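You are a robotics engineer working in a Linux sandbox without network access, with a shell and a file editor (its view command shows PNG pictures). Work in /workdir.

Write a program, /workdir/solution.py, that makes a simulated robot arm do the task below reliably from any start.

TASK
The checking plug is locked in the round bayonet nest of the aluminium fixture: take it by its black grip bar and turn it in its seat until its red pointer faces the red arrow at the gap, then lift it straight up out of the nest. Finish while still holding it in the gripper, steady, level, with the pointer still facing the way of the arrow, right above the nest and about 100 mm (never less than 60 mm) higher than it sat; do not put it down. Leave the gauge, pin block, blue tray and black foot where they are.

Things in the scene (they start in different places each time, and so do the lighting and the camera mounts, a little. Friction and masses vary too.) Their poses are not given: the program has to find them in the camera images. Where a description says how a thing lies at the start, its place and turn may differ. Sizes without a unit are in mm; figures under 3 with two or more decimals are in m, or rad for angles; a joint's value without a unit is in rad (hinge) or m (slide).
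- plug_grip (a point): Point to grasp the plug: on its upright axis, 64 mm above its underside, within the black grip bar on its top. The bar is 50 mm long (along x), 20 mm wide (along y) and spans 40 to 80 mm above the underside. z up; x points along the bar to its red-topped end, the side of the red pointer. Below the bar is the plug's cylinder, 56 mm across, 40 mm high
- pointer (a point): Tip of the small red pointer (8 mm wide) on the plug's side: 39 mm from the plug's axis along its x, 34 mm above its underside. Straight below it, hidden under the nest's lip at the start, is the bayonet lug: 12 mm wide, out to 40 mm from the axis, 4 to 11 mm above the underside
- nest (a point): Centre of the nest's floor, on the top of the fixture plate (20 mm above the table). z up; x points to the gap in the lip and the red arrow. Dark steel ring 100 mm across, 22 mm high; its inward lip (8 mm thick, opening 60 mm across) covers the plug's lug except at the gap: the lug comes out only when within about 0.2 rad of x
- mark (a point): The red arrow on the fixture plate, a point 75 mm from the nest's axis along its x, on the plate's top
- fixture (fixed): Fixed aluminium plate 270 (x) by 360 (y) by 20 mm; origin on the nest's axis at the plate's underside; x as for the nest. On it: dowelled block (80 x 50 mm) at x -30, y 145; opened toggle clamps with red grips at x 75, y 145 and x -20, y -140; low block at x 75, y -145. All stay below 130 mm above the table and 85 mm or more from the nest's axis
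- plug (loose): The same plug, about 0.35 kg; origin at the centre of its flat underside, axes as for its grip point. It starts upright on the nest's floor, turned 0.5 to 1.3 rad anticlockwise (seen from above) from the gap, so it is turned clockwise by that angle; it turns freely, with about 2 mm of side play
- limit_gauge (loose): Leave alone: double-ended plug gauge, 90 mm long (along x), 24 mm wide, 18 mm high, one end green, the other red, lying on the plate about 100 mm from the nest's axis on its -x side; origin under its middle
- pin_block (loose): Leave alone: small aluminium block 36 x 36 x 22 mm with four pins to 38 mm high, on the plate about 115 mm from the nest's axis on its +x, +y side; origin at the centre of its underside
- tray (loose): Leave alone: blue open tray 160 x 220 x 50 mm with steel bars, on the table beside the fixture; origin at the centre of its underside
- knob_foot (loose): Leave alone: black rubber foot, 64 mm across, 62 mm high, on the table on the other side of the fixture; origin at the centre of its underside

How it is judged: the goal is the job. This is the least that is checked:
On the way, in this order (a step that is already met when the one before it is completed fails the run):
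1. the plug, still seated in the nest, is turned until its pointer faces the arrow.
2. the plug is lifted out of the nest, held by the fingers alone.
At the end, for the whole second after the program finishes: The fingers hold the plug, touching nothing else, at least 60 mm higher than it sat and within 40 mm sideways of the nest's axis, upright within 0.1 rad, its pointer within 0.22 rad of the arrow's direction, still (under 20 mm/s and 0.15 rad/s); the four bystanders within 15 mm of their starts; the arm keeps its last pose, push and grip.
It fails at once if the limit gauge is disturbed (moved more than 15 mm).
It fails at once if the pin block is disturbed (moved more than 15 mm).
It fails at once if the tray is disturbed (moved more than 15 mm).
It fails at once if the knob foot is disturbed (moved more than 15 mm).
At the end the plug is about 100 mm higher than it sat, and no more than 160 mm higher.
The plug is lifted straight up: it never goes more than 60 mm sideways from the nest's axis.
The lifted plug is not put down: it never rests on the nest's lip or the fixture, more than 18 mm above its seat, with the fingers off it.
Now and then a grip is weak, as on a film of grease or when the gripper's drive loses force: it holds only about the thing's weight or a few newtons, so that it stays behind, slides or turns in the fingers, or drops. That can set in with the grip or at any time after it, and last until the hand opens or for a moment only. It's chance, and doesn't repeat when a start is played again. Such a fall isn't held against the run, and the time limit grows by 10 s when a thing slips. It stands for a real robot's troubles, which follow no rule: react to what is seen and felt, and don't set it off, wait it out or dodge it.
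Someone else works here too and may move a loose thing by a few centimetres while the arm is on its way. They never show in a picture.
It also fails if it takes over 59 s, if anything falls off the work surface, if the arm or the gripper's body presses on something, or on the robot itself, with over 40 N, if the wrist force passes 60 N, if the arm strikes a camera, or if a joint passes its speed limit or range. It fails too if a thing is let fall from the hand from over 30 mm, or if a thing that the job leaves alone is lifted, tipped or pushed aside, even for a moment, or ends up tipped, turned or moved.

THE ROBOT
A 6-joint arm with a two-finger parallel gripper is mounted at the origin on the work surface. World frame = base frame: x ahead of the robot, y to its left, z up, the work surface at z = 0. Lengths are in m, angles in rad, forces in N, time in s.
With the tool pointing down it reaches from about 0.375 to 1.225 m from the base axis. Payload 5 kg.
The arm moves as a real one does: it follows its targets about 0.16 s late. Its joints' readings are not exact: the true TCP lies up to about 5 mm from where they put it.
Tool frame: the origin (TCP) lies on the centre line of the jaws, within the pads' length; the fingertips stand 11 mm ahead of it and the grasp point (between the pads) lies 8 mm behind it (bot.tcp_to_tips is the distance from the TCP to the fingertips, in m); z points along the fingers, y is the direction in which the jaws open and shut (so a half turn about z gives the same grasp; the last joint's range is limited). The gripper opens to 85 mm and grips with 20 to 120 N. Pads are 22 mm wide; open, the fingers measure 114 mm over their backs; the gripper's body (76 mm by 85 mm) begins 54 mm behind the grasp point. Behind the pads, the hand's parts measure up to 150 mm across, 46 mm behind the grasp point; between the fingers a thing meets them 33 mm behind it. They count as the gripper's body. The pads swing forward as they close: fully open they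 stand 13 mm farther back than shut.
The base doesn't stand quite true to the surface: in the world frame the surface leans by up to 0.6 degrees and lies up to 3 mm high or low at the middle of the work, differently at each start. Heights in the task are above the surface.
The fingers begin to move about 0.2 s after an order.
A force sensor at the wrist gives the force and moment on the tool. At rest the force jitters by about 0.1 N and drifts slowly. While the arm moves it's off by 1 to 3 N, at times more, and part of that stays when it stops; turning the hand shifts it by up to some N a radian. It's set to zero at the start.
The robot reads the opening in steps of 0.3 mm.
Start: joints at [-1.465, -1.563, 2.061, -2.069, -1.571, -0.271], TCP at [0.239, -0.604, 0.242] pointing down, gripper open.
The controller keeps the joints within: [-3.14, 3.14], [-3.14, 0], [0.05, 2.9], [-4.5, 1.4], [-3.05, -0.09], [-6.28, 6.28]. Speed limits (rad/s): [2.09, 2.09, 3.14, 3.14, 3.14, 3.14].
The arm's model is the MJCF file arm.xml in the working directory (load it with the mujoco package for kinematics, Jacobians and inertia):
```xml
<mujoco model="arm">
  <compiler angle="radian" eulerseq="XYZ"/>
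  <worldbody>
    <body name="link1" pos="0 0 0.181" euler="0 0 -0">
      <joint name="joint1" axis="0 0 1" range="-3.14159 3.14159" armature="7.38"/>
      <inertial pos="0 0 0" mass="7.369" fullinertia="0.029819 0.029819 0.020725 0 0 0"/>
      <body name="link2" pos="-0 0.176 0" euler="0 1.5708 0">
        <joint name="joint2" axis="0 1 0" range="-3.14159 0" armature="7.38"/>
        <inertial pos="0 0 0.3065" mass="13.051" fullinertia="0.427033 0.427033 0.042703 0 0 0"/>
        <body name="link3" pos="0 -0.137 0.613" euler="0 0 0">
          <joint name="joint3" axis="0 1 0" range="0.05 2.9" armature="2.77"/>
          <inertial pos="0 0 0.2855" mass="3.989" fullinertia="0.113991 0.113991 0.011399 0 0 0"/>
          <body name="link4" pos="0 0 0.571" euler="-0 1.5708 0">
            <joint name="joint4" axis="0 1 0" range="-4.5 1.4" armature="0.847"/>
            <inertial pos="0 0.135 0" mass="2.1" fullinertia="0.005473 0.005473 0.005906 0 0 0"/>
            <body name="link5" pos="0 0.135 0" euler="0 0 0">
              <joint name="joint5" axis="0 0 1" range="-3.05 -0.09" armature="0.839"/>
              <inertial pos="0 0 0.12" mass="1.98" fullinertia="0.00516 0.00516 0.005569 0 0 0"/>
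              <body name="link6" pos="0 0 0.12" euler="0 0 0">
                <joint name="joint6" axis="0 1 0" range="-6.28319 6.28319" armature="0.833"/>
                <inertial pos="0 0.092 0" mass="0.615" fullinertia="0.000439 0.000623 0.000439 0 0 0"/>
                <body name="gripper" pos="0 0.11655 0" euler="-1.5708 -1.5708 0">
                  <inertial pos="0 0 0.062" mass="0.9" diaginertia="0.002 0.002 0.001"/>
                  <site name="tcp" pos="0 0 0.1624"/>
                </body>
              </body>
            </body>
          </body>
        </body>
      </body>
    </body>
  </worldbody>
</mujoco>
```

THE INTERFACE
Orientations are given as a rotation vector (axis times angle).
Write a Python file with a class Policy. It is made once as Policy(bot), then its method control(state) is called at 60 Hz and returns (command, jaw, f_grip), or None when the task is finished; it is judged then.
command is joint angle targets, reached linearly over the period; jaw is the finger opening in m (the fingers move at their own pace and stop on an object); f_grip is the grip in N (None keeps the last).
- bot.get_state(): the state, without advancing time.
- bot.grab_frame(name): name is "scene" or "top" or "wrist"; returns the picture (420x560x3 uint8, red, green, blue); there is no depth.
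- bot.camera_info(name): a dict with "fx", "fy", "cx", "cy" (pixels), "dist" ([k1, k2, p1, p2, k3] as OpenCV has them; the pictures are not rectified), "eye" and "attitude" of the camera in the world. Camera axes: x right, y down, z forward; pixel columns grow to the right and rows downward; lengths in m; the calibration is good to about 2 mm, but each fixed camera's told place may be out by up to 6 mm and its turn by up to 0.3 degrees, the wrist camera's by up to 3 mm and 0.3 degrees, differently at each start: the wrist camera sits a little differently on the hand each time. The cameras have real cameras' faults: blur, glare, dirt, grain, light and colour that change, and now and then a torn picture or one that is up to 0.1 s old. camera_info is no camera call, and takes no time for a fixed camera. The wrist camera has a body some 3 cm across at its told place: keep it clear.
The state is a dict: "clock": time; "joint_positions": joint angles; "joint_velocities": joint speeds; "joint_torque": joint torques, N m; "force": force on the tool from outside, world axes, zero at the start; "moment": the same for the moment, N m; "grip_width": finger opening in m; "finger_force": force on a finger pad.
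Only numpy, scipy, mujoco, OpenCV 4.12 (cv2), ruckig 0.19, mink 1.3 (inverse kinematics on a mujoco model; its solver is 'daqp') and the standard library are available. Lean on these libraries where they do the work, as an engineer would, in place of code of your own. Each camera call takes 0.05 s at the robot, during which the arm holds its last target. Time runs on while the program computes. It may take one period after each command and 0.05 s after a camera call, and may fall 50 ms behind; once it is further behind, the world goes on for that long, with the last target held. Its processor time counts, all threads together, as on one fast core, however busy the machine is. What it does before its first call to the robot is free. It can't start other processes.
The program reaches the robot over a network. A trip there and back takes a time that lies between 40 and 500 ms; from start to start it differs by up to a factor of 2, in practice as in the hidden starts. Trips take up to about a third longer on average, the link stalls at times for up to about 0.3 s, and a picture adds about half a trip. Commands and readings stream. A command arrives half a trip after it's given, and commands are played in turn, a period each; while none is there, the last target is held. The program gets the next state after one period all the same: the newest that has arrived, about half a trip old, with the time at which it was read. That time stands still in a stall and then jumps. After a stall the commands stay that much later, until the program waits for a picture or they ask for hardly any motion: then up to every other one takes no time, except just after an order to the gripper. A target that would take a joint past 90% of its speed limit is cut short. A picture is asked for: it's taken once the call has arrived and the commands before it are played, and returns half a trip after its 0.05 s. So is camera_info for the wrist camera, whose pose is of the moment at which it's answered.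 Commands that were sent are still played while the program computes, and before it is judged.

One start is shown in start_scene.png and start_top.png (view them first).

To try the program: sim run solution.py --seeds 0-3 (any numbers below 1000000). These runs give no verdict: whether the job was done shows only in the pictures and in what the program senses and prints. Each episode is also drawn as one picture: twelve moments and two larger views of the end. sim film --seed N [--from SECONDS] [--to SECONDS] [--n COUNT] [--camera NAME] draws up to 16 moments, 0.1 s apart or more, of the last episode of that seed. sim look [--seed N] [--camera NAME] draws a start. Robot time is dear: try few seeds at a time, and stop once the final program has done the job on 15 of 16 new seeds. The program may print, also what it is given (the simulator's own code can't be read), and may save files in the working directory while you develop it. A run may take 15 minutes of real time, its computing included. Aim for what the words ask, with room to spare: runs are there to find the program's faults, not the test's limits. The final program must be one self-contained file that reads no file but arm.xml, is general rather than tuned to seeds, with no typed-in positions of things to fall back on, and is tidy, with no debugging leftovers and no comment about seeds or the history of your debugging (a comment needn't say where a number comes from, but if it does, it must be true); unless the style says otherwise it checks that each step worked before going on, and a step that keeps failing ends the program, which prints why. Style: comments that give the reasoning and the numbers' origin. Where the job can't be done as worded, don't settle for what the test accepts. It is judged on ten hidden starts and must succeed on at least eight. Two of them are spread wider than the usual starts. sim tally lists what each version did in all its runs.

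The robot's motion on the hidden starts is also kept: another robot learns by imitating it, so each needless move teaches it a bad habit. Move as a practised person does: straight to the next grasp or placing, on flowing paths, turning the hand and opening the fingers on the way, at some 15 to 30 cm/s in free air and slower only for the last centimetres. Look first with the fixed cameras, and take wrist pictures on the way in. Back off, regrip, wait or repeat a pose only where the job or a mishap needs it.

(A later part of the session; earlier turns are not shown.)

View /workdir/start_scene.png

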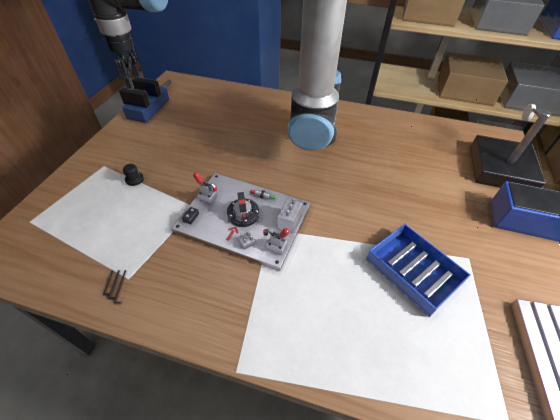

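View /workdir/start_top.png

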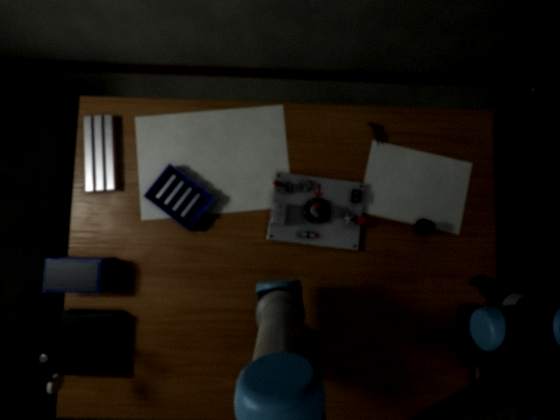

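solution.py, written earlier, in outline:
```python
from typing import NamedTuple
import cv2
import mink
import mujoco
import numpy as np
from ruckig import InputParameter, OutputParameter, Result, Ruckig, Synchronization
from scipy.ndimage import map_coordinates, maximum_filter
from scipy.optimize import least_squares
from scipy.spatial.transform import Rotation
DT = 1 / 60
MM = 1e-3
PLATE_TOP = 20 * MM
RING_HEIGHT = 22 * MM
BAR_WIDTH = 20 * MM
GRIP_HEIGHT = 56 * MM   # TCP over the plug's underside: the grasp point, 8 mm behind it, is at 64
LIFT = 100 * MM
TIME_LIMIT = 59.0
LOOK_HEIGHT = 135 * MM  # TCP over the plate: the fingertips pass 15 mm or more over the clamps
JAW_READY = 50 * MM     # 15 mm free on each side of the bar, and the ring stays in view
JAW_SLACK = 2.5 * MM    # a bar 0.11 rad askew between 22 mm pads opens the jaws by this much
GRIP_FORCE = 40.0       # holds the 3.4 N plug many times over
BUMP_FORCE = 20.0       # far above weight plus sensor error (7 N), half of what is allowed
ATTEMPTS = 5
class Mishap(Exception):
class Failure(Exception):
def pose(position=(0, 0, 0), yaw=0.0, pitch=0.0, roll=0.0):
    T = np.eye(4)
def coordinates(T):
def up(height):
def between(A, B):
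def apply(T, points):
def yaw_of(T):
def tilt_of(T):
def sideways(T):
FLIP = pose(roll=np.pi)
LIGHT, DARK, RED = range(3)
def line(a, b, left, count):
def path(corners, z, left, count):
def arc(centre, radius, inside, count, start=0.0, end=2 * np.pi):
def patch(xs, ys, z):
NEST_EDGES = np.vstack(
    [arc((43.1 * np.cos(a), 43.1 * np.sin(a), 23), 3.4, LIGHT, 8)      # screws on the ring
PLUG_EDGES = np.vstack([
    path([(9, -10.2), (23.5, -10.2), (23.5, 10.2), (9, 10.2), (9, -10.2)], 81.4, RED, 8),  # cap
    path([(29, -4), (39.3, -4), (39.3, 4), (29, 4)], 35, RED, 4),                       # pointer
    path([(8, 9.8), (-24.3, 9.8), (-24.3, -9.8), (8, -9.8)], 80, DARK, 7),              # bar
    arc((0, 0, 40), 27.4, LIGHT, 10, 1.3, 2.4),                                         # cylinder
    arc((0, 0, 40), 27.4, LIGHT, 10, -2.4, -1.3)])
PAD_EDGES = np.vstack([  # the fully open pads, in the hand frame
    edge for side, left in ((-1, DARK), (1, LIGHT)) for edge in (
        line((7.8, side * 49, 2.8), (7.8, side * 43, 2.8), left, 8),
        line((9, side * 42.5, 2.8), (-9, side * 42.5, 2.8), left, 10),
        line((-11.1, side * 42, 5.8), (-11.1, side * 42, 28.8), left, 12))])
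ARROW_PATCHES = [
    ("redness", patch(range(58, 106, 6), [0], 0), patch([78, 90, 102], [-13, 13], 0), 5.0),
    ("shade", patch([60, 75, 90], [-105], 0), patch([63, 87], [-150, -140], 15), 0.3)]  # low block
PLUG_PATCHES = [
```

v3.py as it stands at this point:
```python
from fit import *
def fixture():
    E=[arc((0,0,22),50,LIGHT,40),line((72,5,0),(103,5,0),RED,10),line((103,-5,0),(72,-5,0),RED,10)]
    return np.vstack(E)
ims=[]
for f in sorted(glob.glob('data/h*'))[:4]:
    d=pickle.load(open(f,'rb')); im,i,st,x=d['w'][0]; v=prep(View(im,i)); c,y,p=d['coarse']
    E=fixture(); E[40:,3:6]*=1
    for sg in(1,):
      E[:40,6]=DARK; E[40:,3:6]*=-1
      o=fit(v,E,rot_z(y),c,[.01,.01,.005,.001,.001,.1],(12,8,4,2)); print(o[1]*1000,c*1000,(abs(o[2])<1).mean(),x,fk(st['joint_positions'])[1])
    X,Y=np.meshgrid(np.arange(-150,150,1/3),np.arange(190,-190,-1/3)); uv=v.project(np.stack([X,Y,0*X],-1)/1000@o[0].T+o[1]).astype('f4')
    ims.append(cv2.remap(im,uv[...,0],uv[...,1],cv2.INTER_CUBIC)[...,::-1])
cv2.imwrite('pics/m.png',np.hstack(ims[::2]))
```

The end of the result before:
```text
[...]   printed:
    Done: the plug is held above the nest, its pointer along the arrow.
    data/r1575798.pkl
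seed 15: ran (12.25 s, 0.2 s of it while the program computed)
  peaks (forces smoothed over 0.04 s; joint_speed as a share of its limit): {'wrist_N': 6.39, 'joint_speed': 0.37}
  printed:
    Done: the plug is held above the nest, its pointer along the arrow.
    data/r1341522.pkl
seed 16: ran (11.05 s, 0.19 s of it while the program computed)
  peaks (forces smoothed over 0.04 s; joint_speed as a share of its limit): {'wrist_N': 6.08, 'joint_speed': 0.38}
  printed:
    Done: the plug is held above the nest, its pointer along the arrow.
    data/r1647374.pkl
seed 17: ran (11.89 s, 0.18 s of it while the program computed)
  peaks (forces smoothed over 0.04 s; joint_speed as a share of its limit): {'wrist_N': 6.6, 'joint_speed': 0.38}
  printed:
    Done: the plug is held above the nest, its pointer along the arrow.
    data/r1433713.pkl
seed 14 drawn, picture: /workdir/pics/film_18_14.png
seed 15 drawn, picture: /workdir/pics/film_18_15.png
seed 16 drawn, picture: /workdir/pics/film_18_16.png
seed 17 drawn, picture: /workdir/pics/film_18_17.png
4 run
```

```bash
cd /workdir; cat > an.py <<'E'
from solution import *
import pickle,glob,sys,os
np.set_printoptions(precision=2,suppress=True,linewidth=160)
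arm=Arm(); ims=[]
fs=sys.argv[1:] or sorted(glob.glob('data/r*'),key=os.path.getmtime)[-4:]
for k,f in enumerate(fs):
    d=pickle.load(open(f,'rb')); nest=d['looks'][0][0]
    if k==0:
      for i,(st,r) in enumerate(d['st']):
        if i%6==0 and i>150 and r: print(i,'%.2f'%st['clock'],coordinates(between(nest,arm.hand_at(st['joint_positions'])))[:4]*1000,coordinates(between(nest,arm.hand_at(r[0])))[:4]*1000,r[1],'w %.1f ff %.1f'%(st['grip_width']*1000,st['finger_force']),st['force'],st['moment'][2].round(2))
    n,im,st=d['pics'][-1]; hand=arm.hand_at(st['joint_positions']); v=View(im,d['info']['wrist'],hand@d['mount']); ims.append(im[...,::-1])
    f1=v.fit(NEST_EDGES,nest,spread(.005,.005,.008,.05),(8,6,4,3,2)); f2=v.fit(PLUG_EDGES,hand@up(-GRIP_HEIGHT),spread(.003,.003,.03,.03),(8,6,4,3,2))
    print(f,'start',coordinates(between(nest,d['looks'][0][1]))*1000,'\n  nest again',coordinates(between(nest,f1.pose))*1000,f1.support,'\n  plug in hand',coordinates(between(hand,f2.pose))*1000,f2.support)
cv2.imwrite('pics/m.png',np.vstack([np.hstack(ims[:2]),np.hstack(ims[2:4])]))
E
python an.py
```

View /workdir/pics/m.png

View /workdir/pics/film_18_14.png

```text
156 3.81 [-24.31 -14.61 144.74 889.33] [  -0.88    2.41  136.32 1020.3 ] 0.05 w 49.9 ff 0.0 [ 2.64  1.55 -0.92] -0.01
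162 3.91 [-11.66  -5.05 141.08 961.31] [  -0.88    2.41  136.32 1020.3 ] 0.05 w 49.9 ff 0.0 [ 1.07  1.7  -0.45] -0.0
168 4.43 [  -0.9     2.4   136.32 1020.2 ] [  -0.86    2.38  136.29 1020.46] 0.05 w 49.9 ff 0.0 [0.27 0.5  0.06] -0.02
174 4.53 [  -0.87    2.4   136.32 1020.3 ] [  -0.73    2.14  134.74 1025.6 ] 0.05 w 49.9 ff 0.0 [0.26 0.1  0.04] -0.0
180 4.63 [  -0.87    2.42  136.32 1020.31] [  -0.58    1.9   127.98 1032.  ] 0.05 w 49.9 ff 0.0 [0.2  0.34 0.07] -0.02
186 4.73 [  -0.89    2.42  136.29 1020.34] [  -0.41    1.67  115.04 1038.41] 0.05 w 49.9 ff 0.0 [0.32 0.34 0.01] -0.01
192 4.83 [  -0.82    2.29  135.94 1021.89] [  -0.24    1.44   99.27 1044.81] 0.05 w 49.9 ff 0.0 [ 0.03  0.44 -0.06] 0.0
198 4.93 [  -0.58    2.    133.46 1026.44] [  -0.06    1.21   83.29 1051.21] 0.05 w 49.9 ff 0.0 [0.56 0.82 0.33] -0.0
204 5.03 [  -0.36    1.72  126.08 1032.26] [   0.11    0.97   68.79 1057.62] 0.05 w 49.9 ff 0.0 [-0.63  0.37 -0.25] 0.0
210 5.13 [  -0.21    1.45  113.86 1038.42] [   0.26    0.74   59.42 1064.02] 0.05 w 49.9 ff 0.0 [1.1  0.32 0.7 ] -0.0
216 5.21 [  -0.08    1.26  102.85 1043.12] [   0.4     0.5    56.28 1070.32] 0.05 w 49.9 ff 0.0 [-0.24  0.45  1.01] -0.01
222 5.34 [   0.06    1.09   82.79 1051.48] [   0.47    0.38   56.03 1071.8 ] 0.0 w 49.9 ff 0.0 [ 0.26 -0.06 -1.05] -0.0
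228 5.44 [   0.18    0.85   70.05 1057.58] [   0.47    0.38   56.03 1071.8 ] 0.0 w 49.9 ff 0.0 [-1.1  -1.33 -0.81] -0.0
234 5.54 [   0.16    0.83   61.43 1063.9 ] [   0.47    0.38   56.03 1071.8 ] 0.0 w 49.9 ff 0.0 [ 0.52 -0.1  -0.97] -0.02
240 5.63 [   0.27    0.65   57.84 1068.53] [   0.47    0.38   56.03 1071.8 ] 0.0 w 49.9 ff 0.0 [ 0.38  0.51 -1.  ] -0.01
246 5.74 [   0.39    0.47   56.46 1070.85] [   0.47    0.38   56.03 1071.8 ] 0.0 w 49.9 ff 0.0 [ 0.4   0.42 -0.43] -0.0
252 5.83 [   0.44    0.43   56.17 1071.47] [   0.47    0.38   56.03 1071.8 ] 0.0 w 41.7 ff 0.0 [ 0.24 -0.02 -0.5 ] -0.01
258 5.92 [   0.45    0.39   56.07 1071.66] [   0.47    0.38   56.03 1071.8 ] 0.0 w 27.9 ff 0.0 [ 0.32  0.37 -0.23] 0.0
264 6.02 [   0.54    0.29   56.13 1071.74] [   0.45    0.37   56.03 1071.28] 0.0 w 19.4 ff 40.0 [ 0.5  -0.17 -0.16] -0.0
270 6.08 [   0.55    0.29   56.14 1071.8 ] [   0.42    0.34   56.02 1057.74] 0.0 w 19.4 ff 40.3 [-0.12  0.12  1.87] -0.0
276 6.22 [   0.54    0.3    56.13 1071.79] [   0.38    0.31   56.02 1009.73] 0.0 w 19.4 ff 40.3 [-0.12  0.18  2.  ] -0.0
282 6.33 [   0.55    0.29   56.12 1071.77] [  0.35   0.28  56.02 922.25] 0.0 w 19.4 ff 40.3 [-0.18  0.14  2.04] -0.0
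288 6.43 [   0.52    0.27   56.13 1068.71] [  0.31   0.25  56.02 807.79] 0.0 w 19.4 ff 40.3 [0.48 0.69 1.93] -0.0
294 6.53 [   0.51    0.24   56.15 1050.07] [  0.28   0.23  56.02 687.8 ] 0.0 w 19.4 ff 40.3 [0.87 1.18 1.79] 0.01
300 6.62 [   0.48    0.23   56.12 1011.93] [  0.24   0.2   56.01 567.8 ] 0.0 w 19.4 ff 40.3 [0.41 0.66 2.1 ] 0.0
306 6.71 [  0.47   0.23  56.13 944.09] [  0.21   0.17  56.01 447.8 ] 0.0 w 19.4 ff 40.3 [0.25 1.96 1.87] 0.01
312 6.82 [  0.42   0.16  56.13 844.97] [  0.17   0.14  56.01 327.8 ] 0.0 w 19.4 ff 40.3 [0.11 0.08 0.52] 0.02
318 6.93 [  0.41   0.14  56.14 715.89] [  0.14   0.11  56.01 208.57] 0.0 w 19.4 ff 40.3 [-0.12  0.89  1.4 ] 0.0
324 7.04 [  0.37   0.12  56.13 588.64] [  0.1    0.08  56.01 103.87] 0.0 w 19.4 ff 40.3 [0.59 1.56 1.34] 0.01
330 7.12 [  0.34   0.1   56.11 499.19] [ 0.07  0.05 56.   34.61] 0.0 w 19.4 ff 40.3 [0.38 0.8  1.79] 0.01
336 7.24 [  0.31   0.07  56.12 349.57] [ 0.03  0.03 56.    4.58] 0.0 w 19.4 ff 40.3 [0.54 1.06 1.66] 0.01
342 7.33 [  0.29   0.01  56.16 251.42] [ 0.  0. 56.  0.] 0.0 w 19.4 ff 40.3 [0.22 1.56 2.75] 0.01
348 7.44 [  0.26  -0.    56.15 130.93] [-0.  0. 56.  0.] 0.0 w 19.4 ff 40.3 [0.28 0.74 1.73] 0.01
354 7.54 [ 0.2  -0.02 56.12 59.07] [ 0.01  0.   56.08  0.  ] 0.0 w 19.4 ff 40.3 [0.36 0.98 2.28] 0.02
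360 7.62 [ 0.18 -0.07 56.14 25.3 ] [ 0.01  0.   58.24  0.  ] 0.0 w 19.4 ff 40.3 [-0.12  1.44  1.88] 0.02
366 7.73 [ 0.17 -0.09 56.15  7.3 ] [ 0.01  0.   64.24  0.  ] 0.0 w 19.4 ff 40.3 [0.39 1.   1.81] 0.02
372 7.84 [ 0.14 -0.06 56.14  2.04] [ 0.01  0.   71.24  0.  ] 0.0 w 19.4 ff 40.3 [0.31 1.   1.32] 0.01
378 7.94 [-0.05  0.06 56.33  0.59] [-0.    0.   78.24  0.  ] 0.0 w 19.4 ff 39.7 [ 0.2   0.34 -2.94] -0.0
384 8.03 [-0.19  0.22 58.22  0.18] [ 0.01  0.   85.91 -0.  ] 0.0 w 19.4 ff 39.7 [ 0.51  1.1  -2.74] -0.01
390 8.13 [-0.17  0.21 63.06  0.04] [ 0.    0.   97.41  0.  ] 0.0 w 19.4 ff 39.7 [ 0.77  1.05 -3.15] 0.0
396 8.22 [-0.14  0.18 68.88 -0.02] [ -0.01  -0.   112.74   0.  ] 0.0 w 19.4 ff 39.7 [ 0.22  0.68 -2.83] -0.01
402 8.33 [-0.1   0.12 76.31  0.03] [ -0.03  -0.01 128.72   0.  ] 0.0 w 19.4 ff 39.7 [-0.14  0.21 -2.36] 0.02
408 8.41 [-0.11  0.17 82.01  0.01] [ -0.04  -0.01 143.23   0.  ] 0.0 w 19.4 ff 39.7 [-0.39 -0.35 -2.82] 0.0
414 8.53 [-0.15  0.17 94.    0.01] [ -0.04  -0.01 152.6    0.  ] 0.0 w 19.4 ff 39.7 [ 0.73 -0.45 -3.19] -0.0
420 8.62 [ -0.1    0.11 106.55  -0.01] [ -0.02  -0.   155.75   0.  ] 0.0 w 19.4 ff 39.7 [ 0.43 -0.44 -3.29] -0.01
426 8.72 [ -0.03   0.01 121.75   0.02] [ -0.   0. 156.   0.] 0.0 w 19.4 ff 39.7 [ 1.05 -0.36 -2.7 ] -0.01
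432 8.82 [  0.06  -0.12 137.44  -0.  ] [ -0.   0. 156.   0.] 0.0 w 19.4 ff 39.7 [ 0.08 -0.72 -1.34] 0.01
438 8.91 [  0.08  -0.11 146.57   0.03] [ -0.   0. 156.   0.] 0.0 w 19.4 ff 39.7 [ 0.23 -0.43 -1.95] -0.01
data/r1575798.pkl start [   0.47    0.38    0.03 1071.8    -0.07   -0.01] 
  nest again [-0.81  1.29  0.04 -1.41 -1.89  0.23] 0.8257575757575758 
  plug in hand [  0.85  -0.27 -55.59   5.47  -2.79  -6.32] 0.6941176470588235
data/r1647374.pkl start [   0.39   -0.58   -0.   1179.37    0.18    0.09] 
  nest again [-1.87  1.33  0.96 -1.43  5.35 -1.17] 0.8106060606060606 
  plug in hand [  0.7   -0.31 -55.57   8.15   0.13  -6.92] 0.6588235294117647
data/r1433713.pkl start [ -0.32   0.03   0.02 990.77  -0.22  -0.02] 
  nest again [-1.26  0.44  0.29 -1.89  2.7  -0.7 ] 0.8106060606060606 
  plug in hand [ -3.14   0.59 -57.76  -9.94  20.51   7.12] 0.5882352941176471
data/r1341522.pkl start [  0.44  -0.43   0.01 777.32  -0.1   -0.16] 
  nest again [-0.97  0.79  0.84 -2.12  1.49  3.37] 0.9015151515151515 
  plug in hand [ -1.84  -4.43 -61.33  35.43 -23.97 -60.52] 0.17647058823529413
```

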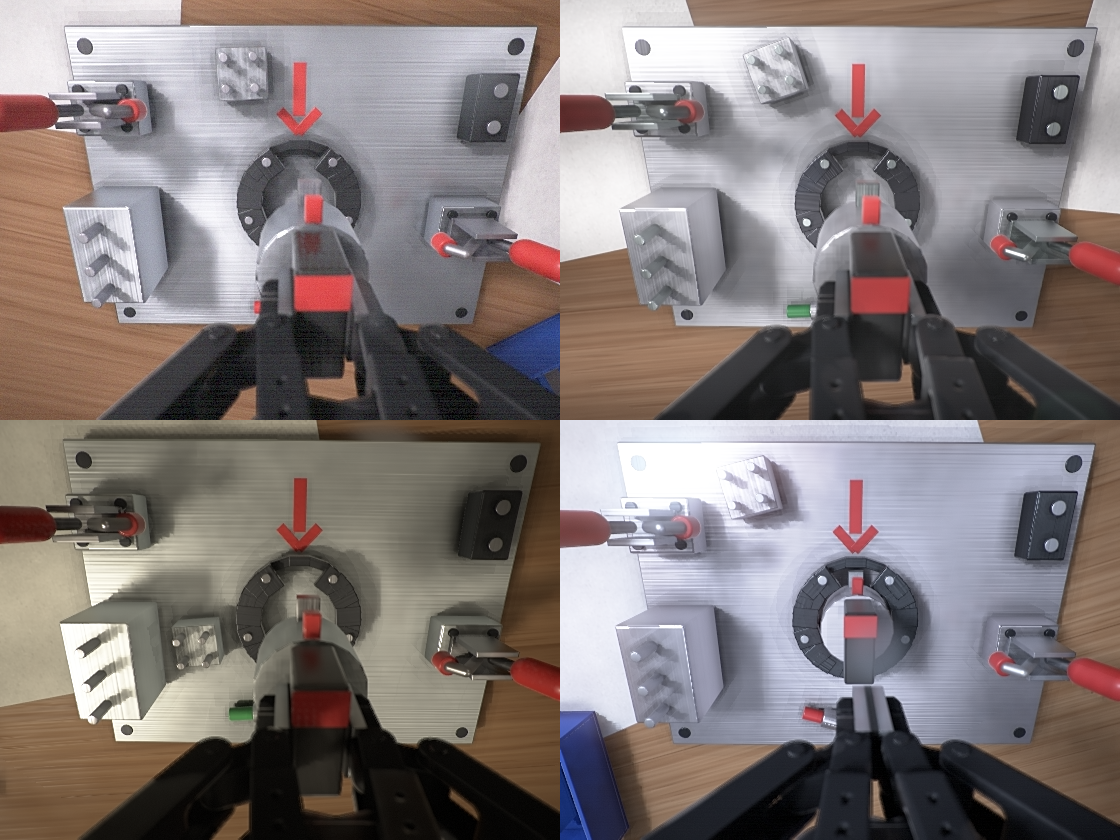

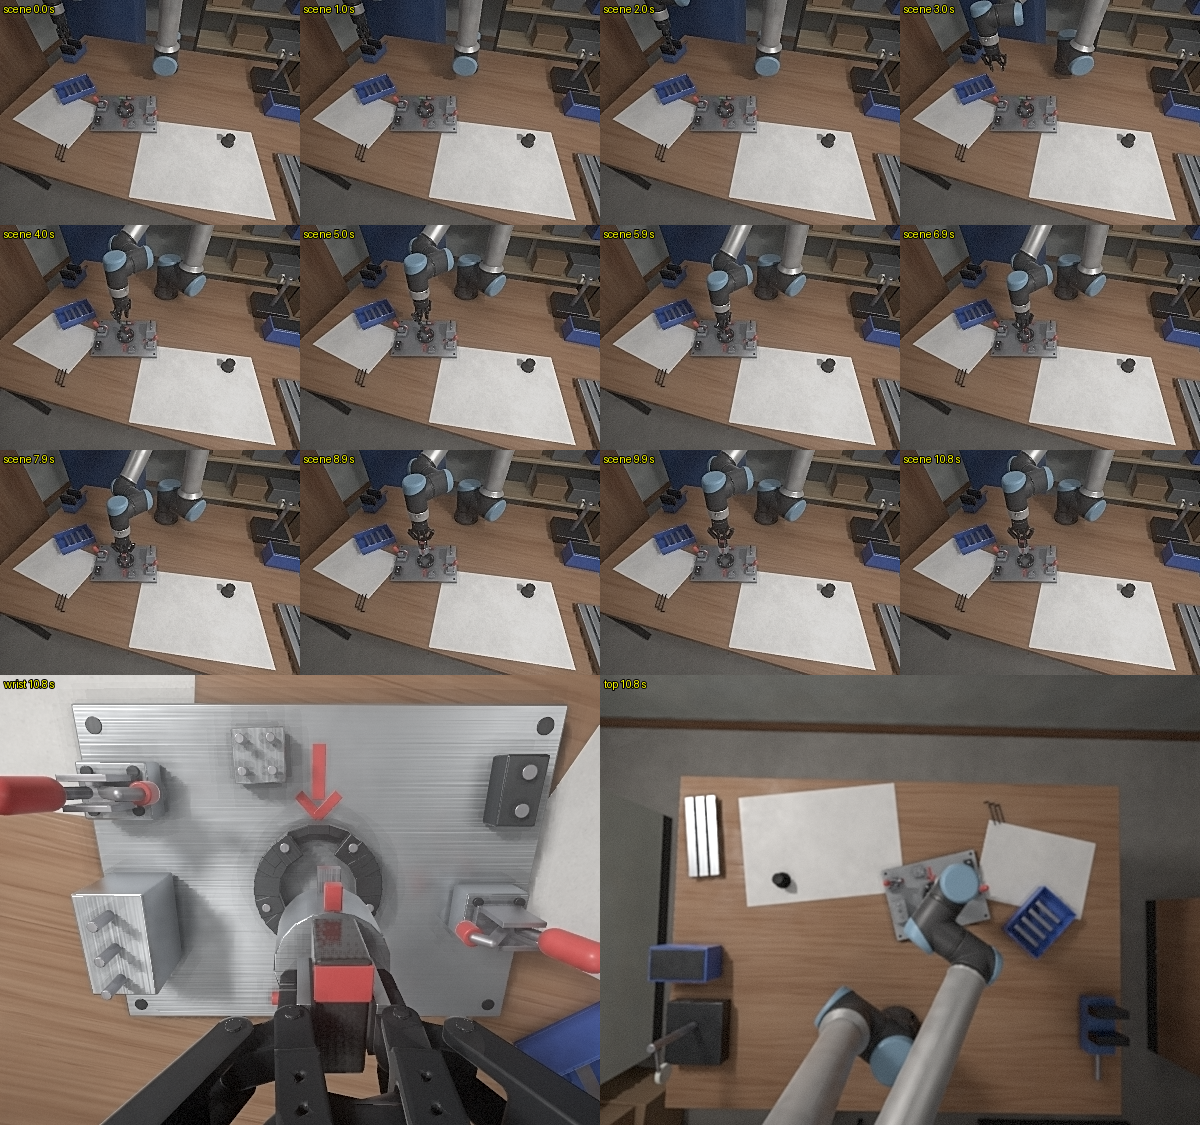

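```bash
cd /workdir; python an.py data/r1341522.pkl data/r1433713.pkl data/r1433713.pkl data/r1433713.pkl | sed -n '15,60p'; python an.py data/r1433713.pkl data/r1433713.pkl data/r1433713.pkl data/r1433713.pkl | sed -n '18,56p'
```

```text
240 6.01 [  1.     0.06 138.87 830.32] [  0.79  -0.14 107.21 810.07] 0.05 w 49.9 ff 0.0 [-0.98 -0.34  0.32] 0.01
246 6.05 [  1.04   0.06 138.66 830.14] [  0.68  -0.23  91.21 799.84] 0.05 w 49.9 ff 0.0 [-1.13 -0.13  0.73] 0.03
252 6.20 [  1.2    0.04 133.62 826.78] [  0.57  -0.32  75.57 789.83] 0.05 w 49.9 ff 0.0 [-1.01 -0.03  1.62] 0.02
258 6.31 [  1.18   0.05 124.43 820.96] [  0.48  -0.39  63.21 781.93] 0.05 w 49.9 ff 0.0 [-0.72 -0.58  2.23] 0.02
264 6.40 [  1.04  -0.07 114.25 814.46] [  0.44  -0.42  57.21 778.09] 0.05 w 49.9 ff 0.0 [-0.28 -1.42  0.62] 0.01
270 6.49 [  1.    -0.1  102.14 806.82] [  0.43  -0.43  56.01 777.32] 0.05 w 49.9 ff 0.0 [-0.85 -1.09 -0.19] 0.02
276 6.57 [  0.97  -0.16  90.99 799.66] [  0.43  -0.43  56.01 777.32] 0.0 w 49.9 ff 0.0 [-1.98  0.68  0.39] 0.01
282 6.57 [  0.97  -0.16  90.99 799.66] [  0.43  -0.43  56.01 777.32] 0.0 w 49.9 ff 0.0 [-1.98  0.68  0.39] 0.01
288 6.57 [  0.97  -0.16  90.99 799.66] [  0.43  -0.43  56.01 777.32] 0.0 w 49.9 ff 0.0 [-1.98  0.68  0.39] 0.01
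294 6.89 [  0.32  -0.45  59.01 779.39] [  0.43  -0.43  56.01 777.32] 0.0 w 49.9 ff 0.0 [-1.11 -0.09  0.1 ] 0.01
300 7.01 [  0.34  -0.47  56.98 778.01] [  0.43  -0.43  56.01 777.32] 0.0 w 49.9 ff 0.0 [-1.   -0.37  0.68] 0.02
306 7.12 [  0.4   -0.41  56.3  777.59] [  0.43  -0.43  56.01 777.32] 0.0 w 49.9 ff 0.0 [-0.54 -0.38  0.4 ] 0.0
312 7.20 [  0.4   -0.44  56.11 777.42] [  0.43  -0.43  56.01 777.32] 0.0 w 49.9 ff 0.0 [-0.62 -0.7   0.39] 0.02
318 7.33 [  0.43  -0.43  56.02 777.35] [  0.43  -0.43  56.01 777.32] 0.0 w 35.4 ff 0.0 [-0.64 -0.6   0.35] 0.01
324 7.39 [  0.43  -0.42  56.02 777.34] [  0.43  -0.43  56.01 777.32] 0.0 w 25.6 ff 0.0 [-0.76 -0.6   0.27] 0.01
330 7.51 [  0.56  -0.39  56.12 777.32] [  0.41  -0.41  56.01 776.08] 0.0 w 19.7 ff 39.7 [-0.1  -0.41  1.57] 0.0
336 7.62 [  0.59  -0.42  56.12 777.26] [  0.37  -0.37  56.01 758.02] 0.0 w 19.7 ff 39.7 [-0.27 -0.6   1.85] 0.01
342 7.72 [  0.57  -0.41  56.12 777.29] [  0.33  -0.33  56.   703.36] 0.0 w 19.7 ff 39.7 [-0.41 -0.48  1.77] 0.02
348 7.81 [  0.59  -0.4   56.12 777.31] [  0.29  -0.29  56.   609.93] 0.0 w 19.7 ff 39.7 [-0.49 -0.54  1.94] 0.01
354 7.92 [  0.52  -0.37  56.11 776.57] [  0.25  -0.25  56.   493.32] 0.0 w 19.7 ff 39.7 [-0.34 -0.97  2.25] 0.04
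360 8.02 [  0.5   -0.36  56.09 766.41] [  0.21  -0.21  56.   373.32] 0.0 w 19.7 ff 39.8 [-1.11 -0.06  1.96] 0.05
366 8.12 [  0.48  -0.33  56.12 731.37] [  0.17  -0.17  56.   253.35] 0.0 w 19.7 ff 39.8 [-1.42  0.26  2.2 ] 0.04
372 8.22 [  0.42  -0.28  56.11 662.54] [  0.13  -0.13  56.   140.33] 0.0 w 19.7 ff 39.9 [-1.15  0.09  3.26] 0.05
378 8.31 [  0.38  -0.23  56.09 573.5 ] [ 0.09 -0.09 56.   56.18] 0.0 w 19.7 ff 39.8 [-1.9   0.24  1.65] 0.05
384 8.42 [  0.31  -0.2   56.1  451.93] [ 0.05 -0.05 56.   11.71] 0.0 w 19.7 ff 39.8 [-2.08 -0.59  2.4 ] 0.03
390 8.53 [  0.3   -0.18  56.1  324.36] [ 0.01 -0.01 56.    0.29] 0.0 w 19.7 ff 39.9 [-1.67 -1.05  2.27] 0.03
396 8.60 [  0.23  -0.13  56.07 237.35] [ 0.  0. 56.  0.] 0.0 w 19.7 ff 39.9 [-1.57  0.63  1.9 ] 0.03
402 8.68 [  0.22  -0.1   56.09 158.23] [ 0.  0. 56.  0.] 0.0 w 19.7 ff 39.9 [-1.65  0.52  1.88] 0.03
408 8.68 [  0.22  -0.1   56.09 158.23] [ 0.  0. 56.  0.] 0.0 w 19.7 ff 39.9 [-1.65  0.52  1.88] 0.03
414 8.88 [ 0.12  0.03 56.1  29.2 ] [ 0.03 -0.01 56.39  0.  ] 0.0 w 19.7 ff 39.9 [-1.23  0.11  2.76] 0.03
420 8.97 [ 0.09  0.02 56.08  9.39] [ 0.04 -0.01 59.93  0.  ] 0.0 w 19.7 ff 39.9 [-1.38  0.54  2.53] 0.03
426 9.07 [ 0.07  0.03 56.07  2.86] [ 0.03 -0.01 66.57 -0.  ] 0.0 w 19.7 ff 39.9 [-1.05  0.52  2.49] 0.04
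432 9.18 [ 0.09  0.07 56.1   0.93] [ 0.01 -0.   73.57 -0.  ] 0.0 w 19.7 ff 39.8 [-0.92  0.68  2.28] 0.04
438 9.18 [ 0.09  0.07 56.1   0.93] [ 0.01 -0.   80.6  -0.  ] 0.0 w 19.7 ff 39.8 [-0.92  0.68  2.28] 0.04
444 9.18 [ 0.09  0.07 56.1   0.93] [ 0.02 -0.01 89.15 -0.  ] 0.0 w 19.7 ff 39.8 [-0.92  0.68  2.28] 0.04
450 9.48 [-0.12 -0.07 60.82 -0.02] [ -0.     0.   102.27  -0.  ] 0.0 w 19.4 ff 39.1 [-0.89 -0.17 -2.53] 0.0
456 9.62 [-0.21 -0.08 61.77 -0.01] [ -0.05   0.01 118.07  -0.  ] 0.0 w 19.4 ff 39.1 [-0.86  0.08 -3.31] -0.0
462 9.72 [-0.32 -0.11 64.95 -0.02] [ -0.1    0.03 133.89  -0.  ] 0.0 w 19.4 ff 39.1 [-0.67 -0.37 -3.28] -0.0
468 9.79 [-0.29 -0.09 69.18  0.01] [ -0.12   0.03 147.09  -0.  ] 0.0 w 19.4 ff 39.1 [-0.31 -0.82 -2.74] 0.01
474 9.90 [-0.18 -0.09 76.35 -0.06] [ -0.1    0.03 154.22  -0.  ] 0.0 w 19.0 ff 39.1 [-0.13 -0.15 -2.98] -0.01
480 10.01 [-0.23 -0.09 84.92 -0.02] [ -0.02   0.01 155.96  -0.  ] 0.0 w 18.4 ff 39.1 [ 0.11  0.76 -3.42] 0.01
486 10.11 [-0.14 -0.05 96.17 -0.03] [  0.   0. 156.  -0.] 0.0 w 9.5 ff 0.0 [-1.45 -0.55  1.01] 0.0
492 10.21 [  0.04   0.02 110.45  -0.01] [  0.   0. 156.  -0.] 0.0 w 0.0 ff 0.0 [-0.95 -0.84 -0.06] 0.0
498 10.32 [  0.16   0.08 128.26  -0.01] [  0.   0. 156.  -0.] 0.0 w 0.0 ff 0.0 [-1.3   0.02  0.4 ] 0.01
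data/r1341522.pkl start [  0.44  -0.43   0.01 777.32  -0.1   -0.16] 
  nest again [-0.97  0.79  0.84 -2.12  1.49  3.37] 0.9015151515151515 
258 6.36 [ -0.92   1.21  81.73 986.59] [ -0.33   0.02  56.02 990.77] 0.0 w 49.9 ff 0.0 [ 0.61 -0.89  0.92] -0.03
264 6.47 [ -0.82   0.84  69.07 987.79] [ -0.33   0.02  56.02 990.77] 0.0 w 49.9 ff 0.0 [ 0.49 -0.92  0.06] -0.02
270 6.54 [ -0.81   0.63  63.25 988.59] [ -0.33   0.02  56.02 990.77] 0.0 w 49.9 ff 0.0 [-0.29 -0.53 -1.17] -0.03
276 6.64 [ -0.69   0.32  58.35 989.72] [ -0.33   0.02  56.02 990.77] 0.0 w 49.9 ff 0.0 [-0.09 -0.64  0.09] -0.02
282 6.72 [ -0.53   0.14  56.78 990.35] [ -0.33   0.02  56.02 990.77] 0.0 w 49.9 ff 0.0 [-0.64 -0.95  0.12] -0.03
288 6.88 [ -0.35   0.03  56.13 990.68] [ -0.33   0.02  56.02 990.77] 0.0 w 38.0 ff 0.0 [-0.38 -0.84 -0.06] -0.03
294 6.96 [ -0.36   0.02  56.04 990.69] [ -0.33   0.02  56.02 990.77] 0.0 w 26.9 ff 0.0 [-0.38 -0.9   0.01] -0.04
300 7.05 [ -0.15  -0.02  56.17 990.72] [ -0.32   0.02  56.02 990.25] 0.0 w 19.4 ff 40.0 [ 0.12 -0.69  0.24] -0.02
306 7.18 [ -0.19  -0.01  56.13 990.76] [ -0.29   0.02  56.02 976.71] 0.0 w 19.4 ff 40.2 [ 0.19 -0.99  2.19] -0.03
312 7.28 [ -0.18   0.01  56.14 990.77] [ -0.27   0.02  56.01 928.7 ] 0.0 w 19.4 ff 40.2 [-0.06 -0.92  2.17] -0.02
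318 7.37 [ -0.19  -0.    56.15 990.77] [ -0.24   0.02  56.01 841.22] 0.0 w 19.4 ff 40.2 [-0.11 -0.91  1.98] -0.04
324 7.47 [ -0.19   0.02  56.13 989.94] [ -0.21   0.02  56.01 726.76] 0.0 w 19.4 ff 40.2 [-0.19 -1.19  1.98] -0.02
330 7.58 [ -0.18  -0.01  56.14 978.09] [ -0.19   0.01  56.01 606.77] 0.0 w 19.4 ff 40.3 [-1.35 -1.57  3.1 ] 0.0
336 7.67 [ -0.18  -0.04  56.12 944.83] [ -0.16   0.01  56.01 486.77] 0.0 w 19.4 ff 40.4 [-1.64 -1.4   3.3 ] 0.01
342 7.73 [ -0.18  -0.02  56.11 908.84] [ -0.14   0.01  56.01 366.77] 0.0 w 19.4 ff 40.4 [-2.53 -2.11  3.12] 0.01
348 7.87 [ -0.14  -0.04  56.13 786.9 ] [ -0.11   0.01  56.01 246.83] 0.0 w 19.4 ff 40.3 [-0.63 -1.59  2.28] 0.03
354 7.97 [ -0.1   -0.04  56.13 665.34] [ -0.09   0.01  56.   134.78] 0.0 w 19.4 ff 40.3 [-1.93 -0.52  3.2 ] 0.02
360 8.07 [ -0.04  -0.04  56.15 547.6 ] [-0.06  0.   56.   52.71] 0.0 w 19.4 ff 40.3 [-1.32 -0.92  3.74] 0.03
366 8.16 [ -0.03  -0.05  56.14 448.23] [-0.03  0.   56.   10.4 ] 0.0 w 19.4 ff 40.4 [-0.76 -1.76  3.57] 0.04
372 8.28 [ -0.03  -0.06  56.14 308.77] [-0.01  0.   56.    0.19] 0.0 w 19.4 ff 40.4 [-1.28 -1.3   4.02] 0.03
378 8.37 [  0.02  -0.09  56.14 204.  ] [-0.  0. 56. -0.] 0.0 w 19.4 ff 40.4 [-0.92 -1.86  3.11] 0.02
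384 8.46 [  0.07  -0.1   56.17 115.74] [-0.  0. 56. -0.] 0.0 w 19.4 ff 40.4 [-2.52 -1.39  2.62] 0.02
390 8.57 [ 0.08 -0.08 56.13 42.44] [ 0.   -0.01 56.02 -0.  ] 0.0 w 19.4 ff 40.4 [-1.6  -1.64  2.98] 0.04
396 8.66 [ 0.1  -0.09 56.16 17.22] [ 0.   -0.03 57.58 -0.  ] 0.0 w 19.4 ff 40.4 [-1.64 -1.25  3.33] 0.01
402 8.78 [ 0.11 -0.08 56.16  4.39] [ 0.   -0.02 63.09 -0.  ] 0.0 w 19.4 ff 40.4 [-1.45 -0.97  3.  ] 0.01
408 8.88 [ 0.15 -0.08 56.15  1.31] [ 0.   -0.01 70.07 -0.  ] 0.0 w 19.4 ff 40.3 [-1.07 -0.95  2.98] 0.03
414 8.97 [ 0.05 -0.07 56.19  0.37] [ 0.   -0.   77.07 -0.  ] 0.0 w 19.4 ff 39.8 [-0.32 -0.87 -1.7 ] 0.0
420 9.06 [-0.35  0.01 56.85  0.06] [ 0.   -0.01 84.46 -0.  ] 0.0 w 19.4 ff 39.4 [ 0.06 -0.54 -4.89] -0.01
426 9.16 [-0.45  0.04 59.97  0.02] [ 0.   -0.01 95.13 -0.  ] 0.0 w 19.4 ff 39.4 [-0.36 -0.44 -4.83] -0.02
432 9.25 [-0.41  0.07 64.99  0.04] [ -0.     0.02 110.08  -0.  ] 0.0 w 19.4 ff 39.4 [-0.27  0.1  -4.74] -0.02
438 9.37 [-0.32  0.05 72.68 -0.04] [ -0.01   0.05 126.07  -0.  ] 0.0 w 19.4 ff 39.4 [-0.46 -0.32 -4.29] -0.02
444 9.47 [-0.33  0.05 79.86  0.02] [ -0.01   0.07 141.07  -0.  ] 0.0 w 19.4 ff 39.4 [-0.69 -0.29 -4.61] -0.01
450 9.54 [-0.37  0.04 86.41 -0.03] [ -0.01   0.07 151.51  -0.  ] 0.0 w 19.4 ff 39.4 [-1.16 -0.9  -4.7 ] -0.02
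456 9.67 [ -0.33   0.05 101.6   -0.06] [ -0.01   0.04 155.53  -0.  ] 0.0 w 19.4 ff 39.4 [-1.33 -1.5  -5.05] -0.0
462 9.77 [ -0.2    0.08 116.49   0.  ] [  0.   0. 156.  -0.] 0.0 w 19.4 ff 39.4 [-0.77  0.03 -4.63] 0.0
468 9.85 [ -0.14   0.08 129.13  -0.  ] [  0.   0. 156.  -0.] 0.0 w 19.4 ff 39.4 [ 0.37 -0.53 -3.53] -0.0
474 9.97 [ -0.     0.08 144.9    0.02] [  0.   0. 156.  -0.] 0.0 w 19.4 ff 39.4 [-0.26 -0.75 -2.96] -0.01
data/r1433713.pkl start [ -0.32   0.03   0.02 990.77  -0.22  -0.02] 
  nest again [-1.26  0.44  0.29 -1.89  2.7  -0.7 ] 0.8106060606060606
```

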